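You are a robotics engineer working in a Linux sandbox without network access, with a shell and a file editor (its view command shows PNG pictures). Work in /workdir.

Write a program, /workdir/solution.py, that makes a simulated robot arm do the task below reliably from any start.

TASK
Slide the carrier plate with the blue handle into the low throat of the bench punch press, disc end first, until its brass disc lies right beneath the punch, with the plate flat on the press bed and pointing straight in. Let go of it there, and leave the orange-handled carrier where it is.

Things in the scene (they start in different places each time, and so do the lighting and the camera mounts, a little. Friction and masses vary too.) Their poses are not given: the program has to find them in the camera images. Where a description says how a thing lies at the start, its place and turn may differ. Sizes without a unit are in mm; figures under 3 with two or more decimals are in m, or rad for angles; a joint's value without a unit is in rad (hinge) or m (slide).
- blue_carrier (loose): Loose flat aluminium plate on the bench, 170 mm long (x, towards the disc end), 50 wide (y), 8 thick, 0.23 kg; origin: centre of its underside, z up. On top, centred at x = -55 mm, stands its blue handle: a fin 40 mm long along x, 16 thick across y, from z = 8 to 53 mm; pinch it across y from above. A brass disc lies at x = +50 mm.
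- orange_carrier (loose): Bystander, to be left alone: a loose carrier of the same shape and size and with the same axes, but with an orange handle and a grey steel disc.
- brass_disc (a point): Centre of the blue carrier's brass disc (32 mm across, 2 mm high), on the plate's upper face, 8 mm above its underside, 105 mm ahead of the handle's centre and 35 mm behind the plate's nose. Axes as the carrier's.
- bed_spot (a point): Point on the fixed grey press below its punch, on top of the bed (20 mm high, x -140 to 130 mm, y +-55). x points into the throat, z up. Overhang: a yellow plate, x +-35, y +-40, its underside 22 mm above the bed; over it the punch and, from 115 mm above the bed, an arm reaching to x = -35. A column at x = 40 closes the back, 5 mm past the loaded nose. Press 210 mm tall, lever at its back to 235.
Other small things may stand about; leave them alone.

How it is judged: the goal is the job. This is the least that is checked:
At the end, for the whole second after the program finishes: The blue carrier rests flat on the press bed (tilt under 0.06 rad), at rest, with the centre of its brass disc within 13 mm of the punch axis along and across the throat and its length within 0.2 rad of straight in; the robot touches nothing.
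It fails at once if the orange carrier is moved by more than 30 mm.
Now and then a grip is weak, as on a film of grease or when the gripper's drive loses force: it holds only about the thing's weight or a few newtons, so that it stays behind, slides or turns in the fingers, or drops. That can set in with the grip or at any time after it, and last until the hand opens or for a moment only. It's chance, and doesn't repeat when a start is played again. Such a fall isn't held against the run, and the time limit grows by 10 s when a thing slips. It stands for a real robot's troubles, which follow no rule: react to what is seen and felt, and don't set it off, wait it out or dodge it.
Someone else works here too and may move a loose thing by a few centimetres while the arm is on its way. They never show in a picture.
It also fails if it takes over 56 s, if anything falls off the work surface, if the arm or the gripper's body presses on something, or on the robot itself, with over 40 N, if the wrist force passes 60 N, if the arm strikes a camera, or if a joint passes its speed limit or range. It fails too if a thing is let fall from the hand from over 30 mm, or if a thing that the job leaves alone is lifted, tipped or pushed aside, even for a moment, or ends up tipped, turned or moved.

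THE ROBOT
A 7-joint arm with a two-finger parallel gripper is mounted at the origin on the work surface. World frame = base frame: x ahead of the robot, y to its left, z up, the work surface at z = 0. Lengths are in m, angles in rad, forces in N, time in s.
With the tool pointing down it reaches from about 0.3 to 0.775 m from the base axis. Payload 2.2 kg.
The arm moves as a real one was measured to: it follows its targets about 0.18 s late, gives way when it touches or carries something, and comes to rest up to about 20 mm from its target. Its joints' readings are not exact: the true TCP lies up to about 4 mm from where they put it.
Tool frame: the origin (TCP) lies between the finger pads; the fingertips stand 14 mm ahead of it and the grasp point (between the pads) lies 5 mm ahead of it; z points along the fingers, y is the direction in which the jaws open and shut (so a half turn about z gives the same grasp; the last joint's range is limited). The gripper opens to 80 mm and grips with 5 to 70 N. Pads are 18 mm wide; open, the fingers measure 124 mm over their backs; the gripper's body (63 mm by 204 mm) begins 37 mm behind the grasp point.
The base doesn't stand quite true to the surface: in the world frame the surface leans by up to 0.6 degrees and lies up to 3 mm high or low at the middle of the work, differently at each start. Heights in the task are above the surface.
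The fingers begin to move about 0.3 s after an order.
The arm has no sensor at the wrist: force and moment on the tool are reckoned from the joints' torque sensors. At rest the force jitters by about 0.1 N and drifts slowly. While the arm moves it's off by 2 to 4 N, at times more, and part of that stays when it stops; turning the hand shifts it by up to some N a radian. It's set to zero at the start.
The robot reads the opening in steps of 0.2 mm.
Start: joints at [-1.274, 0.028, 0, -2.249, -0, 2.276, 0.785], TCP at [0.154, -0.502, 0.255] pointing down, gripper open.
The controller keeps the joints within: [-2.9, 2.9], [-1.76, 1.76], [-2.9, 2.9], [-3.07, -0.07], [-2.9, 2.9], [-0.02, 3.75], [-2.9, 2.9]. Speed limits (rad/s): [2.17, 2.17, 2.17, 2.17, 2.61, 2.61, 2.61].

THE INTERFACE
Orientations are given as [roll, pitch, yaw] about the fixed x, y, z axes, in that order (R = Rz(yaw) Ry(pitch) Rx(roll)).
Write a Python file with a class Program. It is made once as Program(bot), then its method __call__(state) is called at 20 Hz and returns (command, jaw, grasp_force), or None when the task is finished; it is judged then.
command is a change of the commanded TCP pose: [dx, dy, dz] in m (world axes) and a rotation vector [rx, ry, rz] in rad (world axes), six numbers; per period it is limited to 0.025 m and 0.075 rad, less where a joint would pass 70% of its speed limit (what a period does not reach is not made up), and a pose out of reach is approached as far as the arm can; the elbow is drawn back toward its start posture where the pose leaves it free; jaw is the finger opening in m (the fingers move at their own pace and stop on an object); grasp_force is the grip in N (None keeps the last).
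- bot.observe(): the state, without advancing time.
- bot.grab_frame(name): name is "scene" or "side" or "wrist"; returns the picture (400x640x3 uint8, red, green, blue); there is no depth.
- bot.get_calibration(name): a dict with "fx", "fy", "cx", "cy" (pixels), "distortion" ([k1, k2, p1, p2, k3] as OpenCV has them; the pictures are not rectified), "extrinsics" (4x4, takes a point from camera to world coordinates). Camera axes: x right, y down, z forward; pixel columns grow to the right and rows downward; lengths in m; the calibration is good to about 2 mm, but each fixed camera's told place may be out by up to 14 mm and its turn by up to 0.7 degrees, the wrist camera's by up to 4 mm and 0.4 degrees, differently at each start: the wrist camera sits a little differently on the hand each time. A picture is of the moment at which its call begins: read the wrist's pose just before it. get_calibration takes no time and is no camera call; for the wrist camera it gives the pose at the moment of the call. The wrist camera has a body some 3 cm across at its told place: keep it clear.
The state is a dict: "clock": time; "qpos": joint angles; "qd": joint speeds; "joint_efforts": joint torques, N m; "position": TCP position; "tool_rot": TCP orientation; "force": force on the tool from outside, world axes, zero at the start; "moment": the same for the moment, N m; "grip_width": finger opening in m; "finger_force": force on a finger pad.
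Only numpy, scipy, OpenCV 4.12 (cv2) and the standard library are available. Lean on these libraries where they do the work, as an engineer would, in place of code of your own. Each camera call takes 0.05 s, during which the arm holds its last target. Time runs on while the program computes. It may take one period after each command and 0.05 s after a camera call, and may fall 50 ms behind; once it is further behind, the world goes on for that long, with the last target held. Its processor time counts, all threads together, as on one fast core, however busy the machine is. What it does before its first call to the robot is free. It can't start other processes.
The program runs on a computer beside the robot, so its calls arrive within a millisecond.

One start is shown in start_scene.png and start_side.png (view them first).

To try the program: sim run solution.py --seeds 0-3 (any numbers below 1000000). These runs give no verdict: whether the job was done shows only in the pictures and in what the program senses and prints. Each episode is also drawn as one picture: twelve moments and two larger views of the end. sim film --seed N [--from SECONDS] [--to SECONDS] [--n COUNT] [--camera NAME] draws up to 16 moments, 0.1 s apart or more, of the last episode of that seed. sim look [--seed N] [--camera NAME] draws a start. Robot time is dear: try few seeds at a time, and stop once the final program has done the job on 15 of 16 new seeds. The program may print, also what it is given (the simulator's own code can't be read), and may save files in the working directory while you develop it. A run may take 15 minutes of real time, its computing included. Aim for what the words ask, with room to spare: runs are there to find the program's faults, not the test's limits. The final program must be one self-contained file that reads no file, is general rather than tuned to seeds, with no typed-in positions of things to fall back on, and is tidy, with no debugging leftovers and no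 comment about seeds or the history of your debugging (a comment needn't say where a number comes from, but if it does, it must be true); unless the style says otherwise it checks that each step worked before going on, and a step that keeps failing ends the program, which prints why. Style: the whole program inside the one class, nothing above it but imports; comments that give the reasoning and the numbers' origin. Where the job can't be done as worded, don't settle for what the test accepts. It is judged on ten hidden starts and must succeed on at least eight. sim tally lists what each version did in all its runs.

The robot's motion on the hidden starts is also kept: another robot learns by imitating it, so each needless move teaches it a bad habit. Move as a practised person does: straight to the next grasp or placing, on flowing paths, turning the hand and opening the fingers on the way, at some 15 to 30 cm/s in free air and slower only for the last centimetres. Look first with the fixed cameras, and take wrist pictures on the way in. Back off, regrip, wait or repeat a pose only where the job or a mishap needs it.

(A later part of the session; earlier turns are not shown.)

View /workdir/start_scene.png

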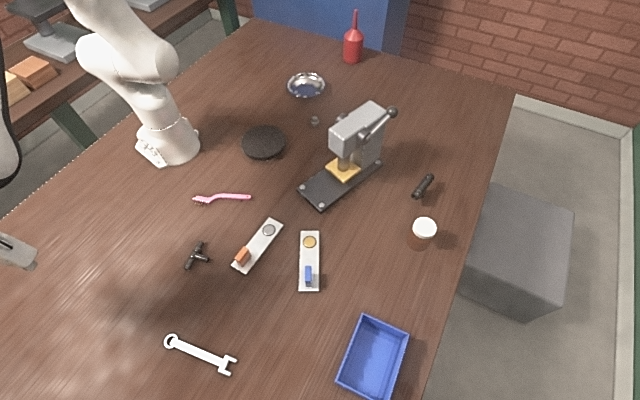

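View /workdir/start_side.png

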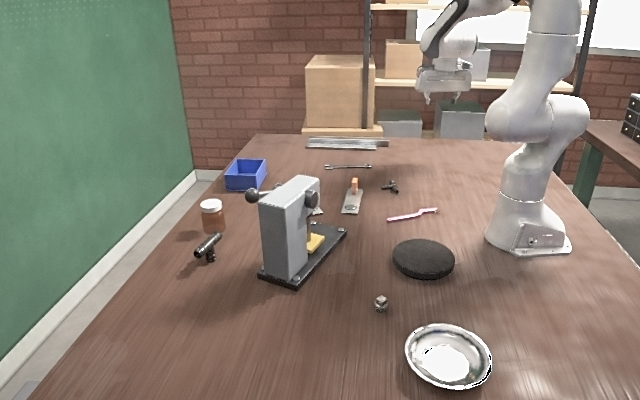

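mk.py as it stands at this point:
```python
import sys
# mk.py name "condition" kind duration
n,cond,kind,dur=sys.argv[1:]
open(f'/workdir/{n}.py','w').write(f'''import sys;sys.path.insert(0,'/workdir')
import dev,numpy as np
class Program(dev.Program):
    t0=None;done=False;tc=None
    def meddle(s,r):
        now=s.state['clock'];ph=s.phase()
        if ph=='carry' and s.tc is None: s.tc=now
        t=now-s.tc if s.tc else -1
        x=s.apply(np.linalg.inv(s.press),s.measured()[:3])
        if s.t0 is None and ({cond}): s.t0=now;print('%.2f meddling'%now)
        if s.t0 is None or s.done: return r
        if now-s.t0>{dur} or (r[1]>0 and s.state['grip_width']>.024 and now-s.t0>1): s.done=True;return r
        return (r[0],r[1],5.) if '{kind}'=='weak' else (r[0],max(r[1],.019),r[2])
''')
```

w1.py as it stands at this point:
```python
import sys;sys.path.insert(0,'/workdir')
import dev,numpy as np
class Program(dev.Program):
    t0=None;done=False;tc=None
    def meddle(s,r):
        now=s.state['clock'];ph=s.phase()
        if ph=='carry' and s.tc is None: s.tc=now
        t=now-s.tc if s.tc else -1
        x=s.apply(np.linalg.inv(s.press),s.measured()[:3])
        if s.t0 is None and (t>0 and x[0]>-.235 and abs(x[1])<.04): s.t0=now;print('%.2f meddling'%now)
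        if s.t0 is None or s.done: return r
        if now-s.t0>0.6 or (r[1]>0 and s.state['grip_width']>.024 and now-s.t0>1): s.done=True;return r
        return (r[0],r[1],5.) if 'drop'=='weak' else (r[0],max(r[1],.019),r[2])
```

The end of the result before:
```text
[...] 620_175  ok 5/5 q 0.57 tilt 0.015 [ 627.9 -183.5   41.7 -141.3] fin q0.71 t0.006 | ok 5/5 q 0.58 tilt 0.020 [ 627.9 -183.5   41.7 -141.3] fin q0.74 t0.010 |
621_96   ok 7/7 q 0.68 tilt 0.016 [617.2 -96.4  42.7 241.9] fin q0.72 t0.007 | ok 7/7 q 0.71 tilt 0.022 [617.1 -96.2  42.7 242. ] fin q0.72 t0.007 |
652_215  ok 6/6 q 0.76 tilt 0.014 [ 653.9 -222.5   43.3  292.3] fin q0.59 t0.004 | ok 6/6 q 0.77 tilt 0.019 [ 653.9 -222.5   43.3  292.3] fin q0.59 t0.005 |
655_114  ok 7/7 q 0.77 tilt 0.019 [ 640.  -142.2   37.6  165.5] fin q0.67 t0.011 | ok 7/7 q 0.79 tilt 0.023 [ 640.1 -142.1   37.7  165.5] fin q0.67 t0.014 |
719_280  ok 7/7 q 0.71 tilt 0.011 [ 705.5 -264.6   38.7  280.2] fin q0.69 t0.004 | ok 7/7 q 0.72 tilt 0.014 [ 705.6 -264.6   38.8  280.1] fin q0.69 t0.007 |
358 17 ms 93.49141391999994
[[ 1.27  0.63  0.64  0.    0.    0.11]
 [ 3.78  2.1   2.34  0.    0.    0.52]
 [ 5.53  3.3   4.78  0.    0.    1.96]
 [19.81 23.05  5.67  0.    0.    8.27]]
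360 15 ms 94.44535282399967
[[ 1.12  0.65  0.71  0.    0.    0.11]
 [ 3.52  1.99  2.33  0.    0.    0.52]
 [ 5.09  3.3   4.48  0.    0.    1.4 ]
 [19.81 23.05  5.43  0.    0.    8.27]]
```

```bash
cd /workdir && python3 mk.py w1 "t>1.0" drop 0.6 && sim run w1.py --seeds 30-31
```

```text
seed 30: ran (15.72 s, 0.17 s of it while the program computed)
  peaks (forces smoothed over 0.04 s; joint_speed as a share of its limit): {'wrist_N': 3.72, 'joint_speed': 0.6}
  printed:
      4.2 s  setting the carrier down to take a new grip
    4.72 meddling
      7.2 s  the carrier has left the fingers
     14.4 s  disc -0.7 mm along and -4.2 mm across from the punch, turned -0.018 rad
    /workdir/data/r_398_222.pkl carrier [ 0.4  -0.22  0.45] press [0.54 0.15 1.42]
seed 31: ran (20.22 s, 0.17 s of it while the program computed)
  peaks (forces smoothed over 0.04 s; joint_speed as a share of its limit): {'wrist_N': 16.58, 'joint_speed': 0.35}; upsets: ['blue_carrier was moved 18 mm at 2.3 s']
  printed:
      5.1 s  setting the carrier down to take a new grip
    5.78 meddling
      7.7 s  setting the carrier down to take a new grip
     10.2 s  setting the carrier down to take a new grip
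     12.7 s  setting the carrier down to take a new grip
     15.2 s  setting the carrier down to take a new grip
     17.7 s  setting the carrier down to take a new grip
     18.9 s  giving up: the carrier is not in place after 6 attempts
    /workdir/data/r_734_121.pkl carrier [ 0.73 -0.12 -2.59] press [0.64 0.12 1.41]
seed 30 drawn, picture: /workdir/pics/film_74_30.png
seed 31 drawn, picture: /workdir/pics/film_74_31.png
2 run
```

```bash
cd /workdir && python3 show.py 734_121 l 3 8.5; python3 show.py 734_121 fp 3 8; echo; python3 show.py 398_222 l 3 7.5; python3 show.py 398_222 f 3 4.6
```

View /workdir/m.png

View /workdir/pics/film_74_31.png

```text
3.17 grasp [ 727 -126  122    0  -13  362] aim [ 15  11 -16   0   3   3] err [-25 -18  19   0  -4  -5] bias [ 5 -8  3  0 -2  2] F [-5  0  2] 56 0 [ 0.23 -0.28  1.96  0.31]
3.33 grasp [ 735 -119  102    0  -11  364] aim [  6   5 -43   0   1   1] err [-18 -16  29   1  -4  -3] bias [ 6 -7  2  0 -1  2] F [-3 -3  0] 56 0 [ 0.22 -0.28  1.96  0.29]
3.52 grasp [ 741 -113   77    0  -10  364] aim [  1   1 -37   0   0   0] err [-12 -12  33   0  -4  -1] bias [ 8 -4  2  0  0  1] F [-4 -1  0] 56 0 [ 0.21 -0.28  1.97  0.27]
3.73 grasp [ 742 -111   56    0  -10  364] aim [  0   1 -16   0   0   0] err [-3 -6 25  0 -2  0] bias [ 8 -3  3  0  1  2] F [-2 -1 -1] 56 0 [ 0.2  -0.26  2.02  0.26]
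3.92 grasp [ 741 -110   44    0  -10  365] aim [ 0  0 -3  0  0  0] err [ 0 -4 14  0 -1  0] bias [ 8 -2  5  0  1  2] F [-3 -1 -1] 56 0 [ 0.18 -0.25  2.05  0.26]
4.08 grasp [ 741 -110   42    0  -10  365] aim [ 0  0 -1  0  0  0] err [ 1 -3  7  0 -1  0] bias [ 7 -2  5  0  1  1] F [-2 -2  1] 56 0 [ 0.17 -0.24  2.07  0.25]
4.22 grasp [ 741 -110   41    0  -10  365] aim [0 0 0 0 0 0] err [ 1 -2  3  0  0  0] bias [ 6 -1  3  0  1  2] F [-3 -3  1] 56 0 [ 0.15 -0.23  2.08  0.25]
4.38 grasp [ 741 -110   41    0  -10  365] aim [0 0 0 0 0 0] err [ 2 -2  2  0  0  0] bias [ 6 -1  3  0  1  2] F [-3 -2  1] 45 0 [ 0.14 -0.21  2.08  0.24]
4.53 grasp [ 741 -110   41    0  -10  365] aim [0 0 0 0 0 0] err [ 2 -1  2  0  0  0] bias [ 5 -1  2  0  1  2] F [-3 -2  1] 30 0 [ 0.13 -0.2   2.08  0.24]
4.72 carry [ 741 -110   53    0  -10  365] aim [ 0  0 64  0  0  0] err [  2   0 -11   0   0   0] bias [ 4 -1  2  0  1  2] F [-6 -2  3] 16 58 [ 0.12 -0.19  2.09  0.23]
4.88 carry [ 741 -110   74    0  -10  365] aim [ 0  0 43  0  0  0] err [  3  -1 -32   0   0   0] bias [ 3 -1  1  0  1  2] F [-4 -2 -1] 16 58 [ 0.11 -0.18  2.09  0.23]
5.12 recov [ 742 -110   84    0  -10  365] aim [  1   0 -42   0   0   0] err [  7  -2 -24   1   2   0] bias [-2  1 13 -1 -1  2] F [-3 -1 -4] 16 58 [ 0.1  -0.16  2.08  0.22]
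5.28 recov [ 743 -110   70    0  -10  365] aim [  0   0 -28   0   0   0] err [ 7 -2  9  1  2  0] bias [-5  1 16 -1 -1  2] F [-4 -3 -2] 16 58 [ 0.09 -0.16  2.05  0.22]
5.42 recov [ 743 -110   57    0  -10  365] aim [  0   0 -14   0   0   0] err [ 3  0 30  1  1  0] bias [-5  1  8 -1 -1  2] F [-3 -3  0] 16 58 [ 0.09 -0.15  2.04  0.22]
5.58 recov [ 743 -110   47    0  -10  365] aim [ 0  0 -5  0  0  0] err [-4  1 26 -1 -1  0] bias [-1  0  3 -1  0  2] F [-4 -1 -1] 16 58 [ 0.08 -0.14  2.04  0.21]
5.72 recov [ 743 -110   44    0  -10  365] aim [ 0  0 -2  0  0  0] err [-6  1 10 -1 -1  0] bias [2 0 5 0 1 2] F [-4 -1 -2] 16 58 [ 0.07 -0.14  2.07  0.21]
5.88 recov [ 743 -110   43    0  -10  365] aim [0 0 0 0 0 0] err [-6  0  0  0 -1  0] bias [4 0 9 0 1 2] F [-3 -1 -2] 16 58 [ 0.06 -0.13  2.09  0.21]
6.03 recov [ 743 -110   43    0  -10  365] aim [0 0 0 0 0 0] err [-4  0  2  0  0  0] bias [5 0 7 0 1 2] F [-4  0 -3] 16 58 [ 0.06 -0.13  2.09  0.21]
6.17 recov [ 743 -110   43    0  -10  365] aim [0 0 0 0 0 0] err [-2  0  3  0  0  0] bias [5 0 5 0 0 2] F [-4  0 -2] 21 0 [ 0.05 -0.12  2.09  0.21]
6.38 grasp [ 741 -113   43    0  -13  362] aim [-1 -2  0  0 -2 -2] err [2 3 4 0 3 3] bias [ 4  0  3 -1  0  2] F [-4  0 -2] 40 0 [ 0.04 -0.11  2.09  0.2 ]
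6.58 grasp [ 740 -114   42    0  -15  361] aim [0 0 0 0 0 0] err [1 1 3 0 3 3] bias [ 5  1  3 -1  0  1] F [-3  1 -1] 55 0 [ 0.03 -0.11  2.07  0.2 ]
6.72 grasp [ 740 -115   41    0  -15  361] aim [0 0 0 0 0 0] err [ 0 -1  1  0  2  3] bias [ 4  1  4  0 -1 -1] F [-3  1  0] 56 0 [ 0.02 -0.1   2.05  0.2 ]
6.88 grasp [ 740 -115   41    0  -15  361] aim [0 0 0 0 0 0] err [ 0 -1  0  0  1  2] bias [ 4  2  4  0 -1 -1] F [-3  0  0] 56 0 [ 0.01 -0.1   2.03  0.21]
7.03 grasp [ 740 -115   41    0  -15  361] aim [0 0 0 0 0 0] err [1 0 0 0 0 1] bias [ 4  2  4  0 -1 -1] F [-3  0  0] 45 0 [ 0.   -0.1   2.02  0.22]
7.17 grasp [ 740 -115   41    0  -15  361] aim [0 0 0 0 0 0] err [1 1 0 0 0 1] bias [ 3  1  3  0 -1 -1] F [-3  0  0] 30 0 [ 0.   -0.09  2.02  0.22]
7.38 carry [ 740 -115   53    0  -15  361] aim [ 0  0 64  0  0  0] err [  1   0 -11   0   0   1] bias [ 3  1  3  0 -1 -2] F [-3  0 -1] 16 58 [-0.   -0.09  2.02  0.22]
7.53 carry [ 740 -115   75    0  -15  361] aim [ 0  0 43  0  0  0] err [  1   0 -32   0   0   1] bias [ 2  1  3  0 -1 -2] F [-3  0 -2] 16 58 [-0.   -0.09  2.02  0.22]
7.78 recov [ 741 -111   85    0  -15  364] aim [  1   2 -43   0   0   2] err [  2  -5 -24   0   0  -3] bias [ 0  2 15 -1 -1 -2] F [-1 -1 -4] 16 58 [-0.01 -0.09  1.99  0.22]
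7.92 recov [ 742 -110   68    0  -15  365] aim [  0   1 -27   0   0   0] err [ 4 -4 14  1  0 -4] bias [-2  2 16 -1 -1 -1] F [-3 -1 -4] 16 58 [-0.01 -0.09  1.96  0.22]
8.07 recov [ 742 -109   55    0  -15  365] aim [  0   0 -13   0   0   0] err [ 5  0 33  1  0 -4] bias [-4  2  8 -1 -1  0] F [-2  0 -2] 16 58 [-0.01 -0.09  1.96  0.22]
8.22 recov [ 742 -109   46    0  -15  365] aim [ 0  0 -5  0  0  0] err [-2  3 26 -1 -1 -2] bias [-1  0  3 -1  0  1] F [-4  2 -3] 16 58 [-0.01 -0.09  1.97  0.21]
8.38 recov [ 742 -109   43    0  -15  365] aim [ 0  0 -1  0  0  0] err [-5  2  8 -1 -1 -1] bias [ 2 -1  6  0  0  1] F [-5  0 -2] 16 58 [-0.01 -0.09  2.    0.2 ]
2 3.12 grasp car [ 743.3 -114.3   40.4    0.5   -1.1 -263.8] q0.63 [-73.7 -10.6 -90.9   2.1  15.9   8.6]
2 3.12 grasp car [ 741.4 -114.5   39.1    2.7   -0.9 -263.7] q0.65 [-72.1 -11.3 -92.5   4.3  16.1   8.7]
3 3.38 grasp car [ 742.6 -112.2   40.6    1.9   -1.1 -263.8] q0.87 [-41.6  -8.3 -81.4   1.9  14.    3.1]
3 3.38 grasp car [ 742.4 -112.    40.2    3.    -1.3 -263.9] q0.88 [-41.6  -8.7 -81.7   3.   13.7   3. ]
4 3.62 grasp car [ 742.1 -111.1   40.8    0.6   -1.  -263.9] q0.67 [-18.2  -5.  -53.6   0.7  11.8   0.6]
4 3.62 grasp car [ 741.7 -110.4   40.4    2.6   -1.3 -263.9] q0.79 [-18.2  -5.8 -53.9   2.6  11.5   0.6]
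5 3.88 grasp car [ 741.3 -109.8   41.1    0.5   -0.5 -263.6] q0.61 [ -4.7  -4.1 -21.6   0.7  10.4   0.3]
5 3.88 grasp car [ 741.1 -109.6   41.     1.2   -0.7 -263.7] q0.74 [ -4.6  -4.4 -21.7   1.3  10.1   0.3]
6 4.67 grasp car [ 741.  -115.8   42.1   -0.     0.  -267.5] q0.44 [ 4.7  4.  -0.6 -0.3 10.1 -3.8]
7 4.92 carry car [ 741.9 -109.9   42.7    0.3    0.2 -263.5] q0.12 [ 1.5 -1.5 -1.4  0.1 10.1  0.2]
7 4.92 carry car [ 748.6 -106.4   54.6    0.2    9.3 -263.8] q0.29 [-4.8 -1.3 11.2  0.  19.1 -0.1]
7 4.92 carry bed [639.7 117.8  19.6   0.1   0.5 139.8] q0.49 
7 4.92 carry bed [651.2 119.4  20.7  -0.1   0.5 132.6] q0.64 
7 4.92 carry bed [620.6 123.7  20.3  -0.    0.3 134.8] q0.24 
8 5.03 carry car [ 744.1 -110.4   48.8    0.5    1.  -264.8] q0.13 [ 1.6 -1.5 -1.4 -0.  10.1 -1.1]
8 5.03 carry car [ 750.6 -106.9   60.7    0.5   11.4 -263.3] q0.40 [-4.7 -1.3 11.2  0.1 20.5  0.3]
8 5.03 carry bed [639.9 118.1  19.4   0.1   0.4 139.1] q0.42 
8 5.03 carry bed [651.7 119.2  21.1  -0.2   0.6 132.8] q0.52 
8 5.03 carry bed [624.3 125.9  19.2   0.1   0.3 132. ] q0.34 
9 6.28 grasp car [ 738.7 -115.6   41.7    0.3    0.1 -269.3] q0.56 [ 5.   3.3 -5.8 -0.4 10.1 -5.6]
9 6.28 grasp car [ 739.3 -115.    40.7    1.7    0.3 -268.5] q0.56 [ 4.   3.1 -6.7  1.1 10.3 -4.8]
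10 6.53 grasp car [ 740.6 -114.4   42.2    0.6    0.4 -266.9] q0.58 [ 1.4  1.8 -3.5  0.2 11.4 -2.9]
10 6.53 grasp car [ 740.  -114.6   41.4    1.5    0.7 -267.5] q0.65 [ 1.9  1.7 -4.4  0.9 11.7 -3.5]
11 7.33 grasp car [ 740.5 -119.2   42.3    0.     0.  -269.9] q0.44 [ 2.9  4.1  0.1 -0.4 14.7 -3.2]
12 7.58 carry car [ 740.3 -115.5   43.3    0.1   -0.1 -266. ] q0.05 [ 1.1 -0.2 -0.6  0.1 14.6  0.9]
12 7.58 carry car [ 745.2 -113.2   52.3   -0.     1.7 -270.3] q0.29 [-2.9 -0.   9.1 -0.6 16.4 -3.3]
12 7.58 carry bed [651.7 118.5  20.6  -0.1   0.5 132.6] q0.51 
12 7.58 carry bed [668.3 114.   19.5   0.   -0.1 134. ] q0.46 
12 7.58 carry bed [649.8 116.9  22.2  -0.3   0.7 136.8] q0.36 
13 7.67 carry car [ 741.1 -115.8   49.6    0.1   -0.2 -266.1] q0.04 [ 1.1 -0.2 -0.6  0.1 14.6  1.1]
13 7.67 carry car [ 746.  -113.5   58.6    0.     1.3 -270.5] q0.33 [-3.   0.   9.1 -0.6 16.1 -3.5]
13 7.67 carry bed [652.6 118.2  20.8  -0.1   0.6 132.2] q0.52 
13 7.67 carry bed [669.2 113.8  20.    0.    0.3 133.2] q0.48 
13 7.67 carry bed [641.2 118.   20.3   0.    0.2 139.9] q0.40 

3.02 grasp [ 391 -225   37    0  -20   44] aim [0 0 0 0 0 0] err [-1  3  3  0  1 -2] bias [ 9 -2 -2  0 -2 -2] F [2 0 2] 56 0 [0.31 0.46 3.03 2.51]
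3.17 grasp [ 391 -225   36    0  -20   44] aim [0 0 0 0 0 0] err [ 1  2  0  1  0 -2] bias [ 8 -2 -1 -1 -2 -1] F [1 1 2] 56 0 [0.32 0.46 3.03 2.51]
3.33 grasp [ 391 -225   36    0  -20   44] aim [0 0 0 0 0 0] err [ 0  0  0  1  0 -2] bias [ 8 -1 -1 -1 -2  0] F [1 2 2] 45 0 [0.33 0.46 3.04 2.5 ]
3.48 grasp [ 391 -225   36    0  -20   44] aim [0 0 0 0 0 0] err [ 0  0  0  0  0 -2] bias [ 8 -1 -2 -1 -2  0] F [1 2 1] 30 0 [0.33 0.46 3.04 2.5 ]
3.67 carry [ 391 -225   48    0  -20   44] aim [ 0  0 63  0  0  0] err [  1   1 -12   0   0  -1] bias [ 7 -1 -2 -1 -2  0] F [0 1 2] 16 60 [0.33 0.45 3.04 2.5 ]
3.83 carry [ 391 -225   69    0  -20   44] aim [ 0  0 42  0  0  0] err [  1   0 -33   0   0   0] bias [ 6 -1 -2 -1 -2  0] F [ 1  1 -1] 16 60 [0.33 0.44 3.04 2.5 ]
4.03 carry [ 396 -221   90    0  -20   47] aim [167 133  21   0   0  97] err [ -1  -6 -43   0  -1  -2] bias [ 4  1 10  0 -1 -1] F [ 2  2 -4] 16 35 [0.34 0.44 3.01 2.5 ]
4.22 recov [ 404 -215   83    0  -20   51] aim [-11 -10 -26   0   0  -7] err [ -2 -12  -5   0  -1  -4] bias [-1  3 13 -1  0 -2] F [ 1  0 -3] 16 60 [0.34 0.43 2.91 2.5 ]
4.38 recov [ 398 -220   68    0  -20   48] aim [ -6  -5 -27   0   0  -4] err [ 8 -3 28 -1 -1  3] bias [-1  6  6  0  0 -1] F [ 2  1 -1] 16 60 [0.34 0.42 2.87 2.51]
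4.53 recov [ 394 -223   54    0  -20   45] aim [ -2  -1 -14   0   0  -1] err [ 5  8 34  0  0  4] bias [ 3  4  0 -1  0  0] F [3 0 0] 16 60 [0.34 0.42 2.89 2.52]
4.67 recov [ 393 -224   45    0  -20   44] aim [ 0  0 -5  0  0  0] err [-2  9 24  0  1  3] bias [ 6 -1 -2 -1 -1 -2] F [2 0 1] 16 60 [0.34 0.42 2.94 2.52]
4.83 recov [ 393 -224   42    0  -20   44] aim [ 0  0 -1  0  0  0] err [-6  6  9  0  1  2] bias [ 9 -3  1 -1 -1 -2] F [0 3 4] 16 60 [0.33 0.42 3.   2.52]
4.97 recov [ 393 -224   41    0  -20   44] aim [0 0 0 0 0 0] err [-2  1  5 -1  1  1] bias [ 8 -2  0  0 -1 -2] F [0 2 4] 16 60 [0.33 0.42 3.02 2.52]
5.12 recov [ 393 -224   41    0  -20   44] aim [0 0 0 0 0 0] err [ 0 -2  5 -1  0  1] bias [ 7  0 -2  0 -1 -2] F [2 1 1] 18 0 [0.33 0.42 3.02 2.52]
5.28 recov [ 393 -224   40    0  -20   44] aim [0 0 0 0 0 0] err [-2 -1  2  0  0  0] bias [ 8  1 -2  0 -1 -2] F [2 0 1] 19 0 [0.33 0.42 3.02 2.52]
5.42 recov [ 393 -224   40    0  -20   44] aim [0 0 0 0 0 0] err [-2  0  0  0  0  0] bias [ 9  0 -1  0 -2 -2] F [2 0 1] 19 0 [0.34 0.42 3.02 2.52]
5.58 recov [ 393 -224   40    0  -20   44] aim [0 0 0 0 0 0] err [-2  1  0  0  0  0] bias [ 9  0 -1  0 -2 -2] F [2 0 0] 19 0 [0.34 0.42 3.02 2.52]
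5.78 grasp [ 391 -225   38    0  -20   44] aim [-1  0 -1  0  0  0] err [1 1 3 0 0 0] bias [ 9 -1 -2  0 -2 -2] F [2 0 0] 35 0 [0.35 0.41 3.02 2.53]
5.92 grasp [ 390 -225   38    0  -20   44] aim [0 0 0 0 0 0] err [2 1 3 0 0 0] bias [ 9 -1 -2  0 -2 -2] F [2 1 0] 50 0 [0.35 0.41 3.03 2.53]
6.08 grasp [ 390 -225   38    0  -20   44] aim [0 0 0 0 0 0] err [1 0 2 0 0 0] bias [ 8  0 -3  0 -2 -2] F [2 1 1] 56 0 [0.35 0.41 3.03 2.53]
6.22 grasp [ 390 -225   37    0  -20   44] aim [0 0 0 0 0 0] err [ 0 -1  0  0  0  0] bias [ 8  0 -2  0 -2 -2] F [2 1 1] 54 0 [0.35 0.4  3.04 2.53]
6.38 grasp [ 390 -225   37    0  -20   44] aim [0 0 0 0 0 0] err [ 1 -1 -1  0  0  0] bias [ 8  0 -1  0 -2 -2] F [3 0 1] 40 0 [0.35 0.39 3.04 2.54]
6.53 grasp [ 390 -225   37    0  -20   44] aim [0 0 0 0 0 0] err [1 0 0 0 0 0] bias [ 7  0 -1 -1 -1 -2] F [2 0 1] 25 0 [0.36 0.39 3.04 2.54]
6.72 carry [ 390 -225   57    0  -20   44] aim [ 0  0 55  0  0  0] err [  1   0 -20   0   0   0] bias [ 7  0 -1 -1 -1 -2] F [2 1 0] 16 60 [0.36 0.38 3.04 2.55]
6.92 carry [ 390 -225   83    0  -20   44] aim [ 0  0 29  0  0  0] err [  4  -1 -41   0  -1   0] bias [ 5  1  2  0 -1 -2] F [ 1  1 -3] 16 11 [0.37 0.38 3.04 2.55]
7.08 carry [ 399 -218   95    0  -20   49] aim [163 130  17   0   0  95] err [ -2 -10 -38   0  -1  -5] bias [ 1  3 11  0  0 -2] F [ 0  1 -3] 16 11 [0.38 0.38 3.   2.56]
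7.28 recov [ 401 -216   95    0  -20   51] aim [-2 -2  0  0  0 -1] err [ 3 -9 -4  0 -1 -4] bias [-4  4  9  0  0 -3] F [ 1  1 -1] 0 0 [0.4  0.38 2.89 2.56]
7.42 recov [ 400 -217   95    0  -20   50] aim [-1  0  0  0  0  0] err [ 4 -3  9 -1 -1 -1] bias [-2  7  1  0  0 -1] F [2 1 1] 0 0 [0.4  0.38 2.86 2.56]
12 3.62 grasp car [ 391.7 -223.9   37.3   -0.    -0.    44.4] q0.77 [-0.1  0.5  0.9 -0.1 20.2  0.9]
13 3.88 carry car [ 392.3 -224.8   38.5   -0.4   -0.1   44.9] q0.77 [-0.2  0.6  0.9 -0.1 20.2  0.8]
13 3.88 carry car [ 391.9 -225.    38.8   -0.4   -1.4   44.9] q0.73 [-0.5  0.6  1.3 -0.1 18.8  0.8]
14 4.12 carry car [ 397.2 -227.7   61.2   -0.3   -0.9   45.5] q0.47 [-0.2  0.8  0.9 -0.2 20.2  0.1]
14 4.12 carry car [ 396.6 -228.    57.4   -0.3   13.7   45.7] q0.73 [-1.6  0.7 -2.7 -0.2 34.8  0.3]
```

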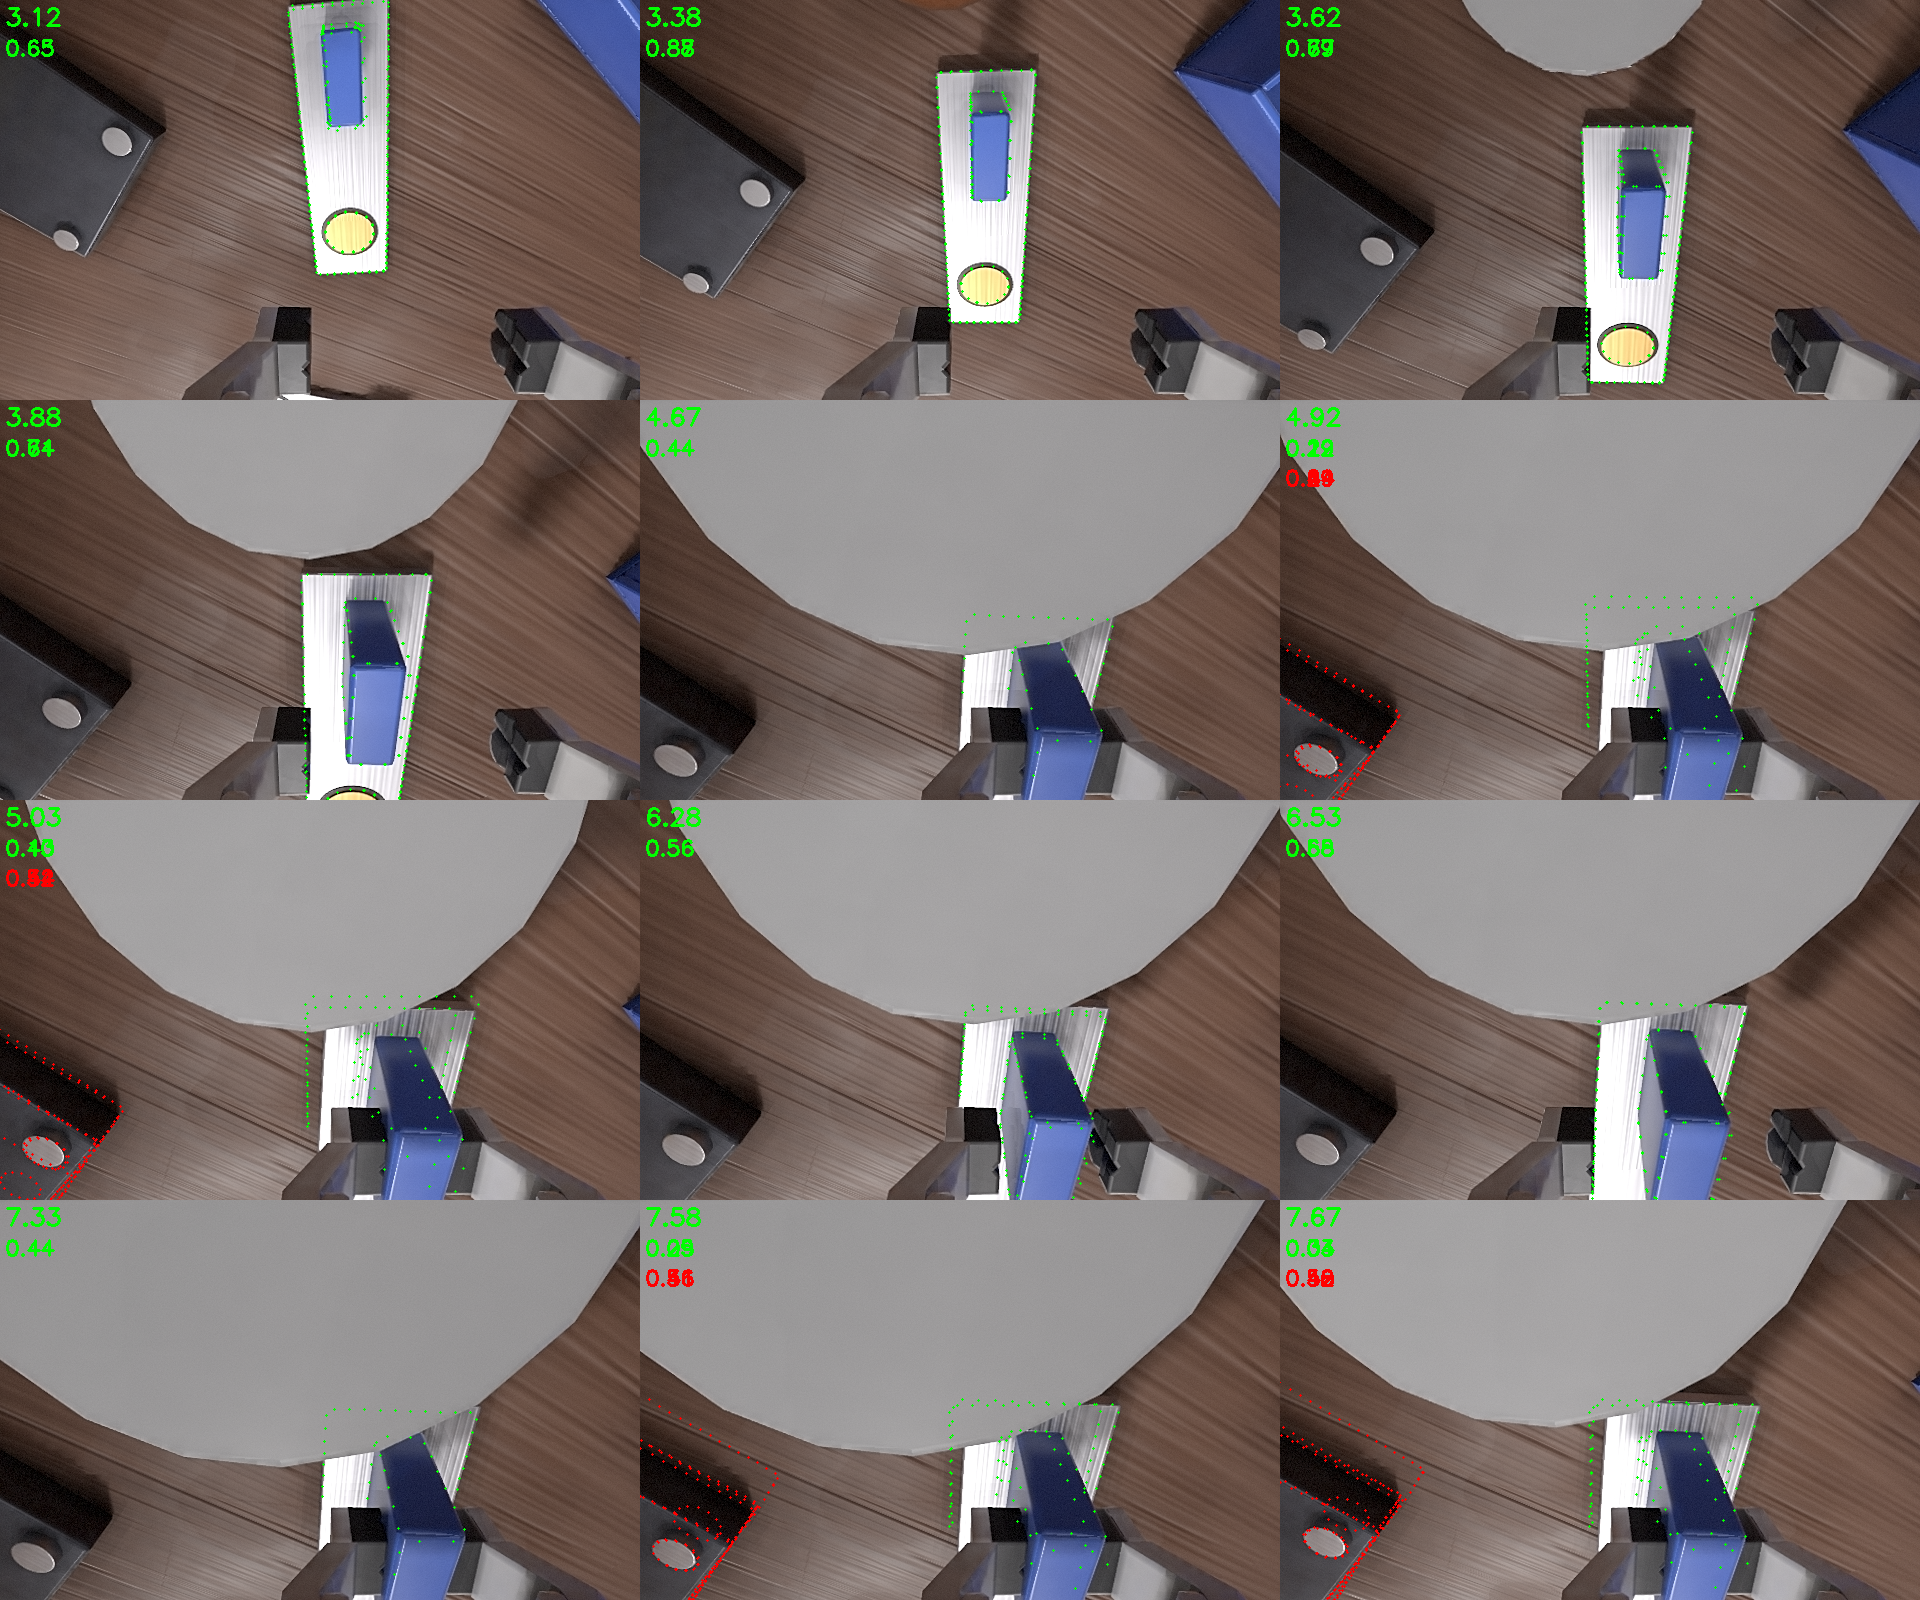

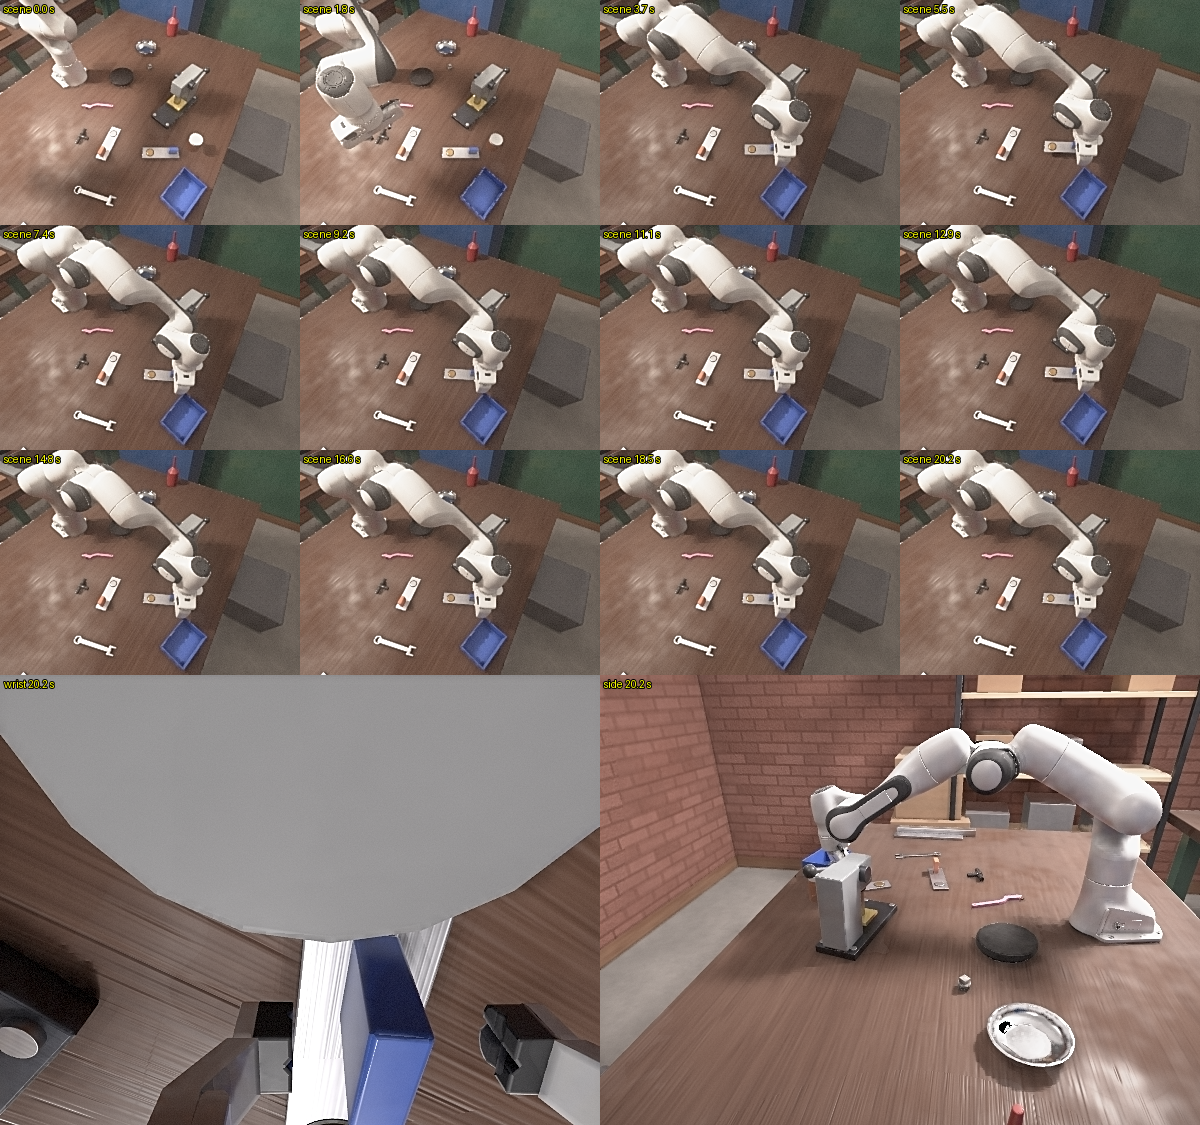

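```bash
cd /workdir && cat > t19.py <<'E'
import pickle,numpy as np,solution,cv2
from scipy.optimize import least_squares
np.set_printoptions(precision=3,suppress=True,linewidth=200)
s=solution.Program(None);log,views,fits=pickle.load(open('data/r_734_121.pkl','rb'))
for st,ph,aim,ref,m,b,jaw in log:
    if np.linalg.norm(st['force'])>8: print('%.2f'%st['clock'],ph,st['force'].round(1),m,st['grip_width'])
P=[]
for v in views[4:14]:
    im=v['image'].astype(int);g=((im.max(2)-im.min(2))<9)&(im[...,0]>110)&(im[...,0]<190);g=cv2.morphologyEx(g.astype(np.uint8),cv2.MORPH_OPEN,np.ones((9,9)))
    n,lab=cv2.connectedComponents(g);l=lab[3,330]
    if not l: continue
    m=lab==l;pts=[(u,np.nonzero(m[:,u])[0].max()) for u in range(0,640,8) if m[:,u].sum()>10]
    P.append((v,np.array(pts,float)));print(v['t'],v['extrinsics'][:3,3],len(pts))
def res(p): return np.concatenate([[np.linalg.norm(s.back_project(v,u,p[2])[:2]-p[:2])-p[3] for u in pts] for v,pts in P])*1000
r=least_squares(res,[.82,-.06,.08,.03],loss='soft_l1');print(r.x,np.median(abs(r.fun)))
print([round(v['extrinsics'][2,3],3) for v in views])
print(np.linalg.inv(views[6]['hand'])@views[6]['extrinsics'])
E
python3 t19.py
```

```text
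5.83 recover [-15.2   8.1  37.8] [ 0.736 -0.11   0.043 -0.008 -0.111  3.647] 0.015889999999999998
10.97 recover [-14.7   0.6  19.4] [ 0.736 -0.109  0.042 -0.007 -0.159  3.649] 0.015889999999999998
13.47 recover [-13.2  -1.6  16.7] [ 0.737 -0.108  0.042 -0.007 -0.158  3.649] 0.016117
15.97 recover [-12.3  -2.   16. ] [ 0.737 -0.108  0.042 -0.007 -0.158  3.649] 0.016117
17.48 carry [-7.6 -2.  -1.9] [ 0.741 -0.11   0.043  0.001 -0.149  3.647] 0.016117
17.52 carry [-7.6 -2.6 -3.8] [ 0.742 -0.11   0.043  0.002 -0.148  3.647] 0.016117
17.62 carry [-6.3 -2.6 -6.3] [ 0.744 -0.11   0.047  0.006 -0.144  3.647] 0.016117
17.73 recover [-5.7 -1.7 -5.4] [ 0.746 -0.11   0.055  0.009 -0.139  3.646] 0.016117
18.48 recover [-12.4   0.5  15.9] [ 0.736 -0.109  0.042 -0.007 -0.158  3.65 ] 0.016117
3.625 [ 0.796 -0.061  0.17 ] 28
3.875 [ 0.802 -0.056  0.138] 51
4.675 [ 0.803 -0.051  0.118] 80
4.925 [ 0.803 -0.051  0.12 ] 80
5.025 [ 0.805 -0.052  0.126] 70
6.275 [ 0.801 -0.051  0.123] 75
6.525 [ 0.802 -0.053  0.12 ] 80
7.325 [ 0.806 -0.056  0.114] 80
7.575 [ 0.806 -0.057  0.115] 78
7.675 [ 0.807 -0.057  0.122] 71
[ 0.81  -0.049  0.087  0.027] 0.18814204566681633
[np.float64(0.765), np.float64(0.223), np.float64(0.212), np.float64(0.199), np.float64(0.17), np.float64(0.138), np.float64(0.118), np.float64(0.12), np.float64(0.126), np.float64(0.123), np.float64(0.12), np.float64(0.114), np.float64(0.115), np.float64(0.122), np.float64(0.116), np.float64(0.114), np.float64(0.116), np.float64(0.122), np.float64(0.117), np.float64(0.114), np.float64(0.116), np.float64(0.122), np.float64(0.117), np.float64(0.114), np.float64(0.116), np.float64(0.122), np.float64(0.117), np.float64(0.114), np.float64(0.116), np.float64(0.122)]
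[[-0.001  0.941  0.338 -0.073]
 [ 1.     0.001 -0.    -0.023]
 [-0.001  0.338 -0.941  0.083]
 [ 0.     0.     0.     1.   ]]
```

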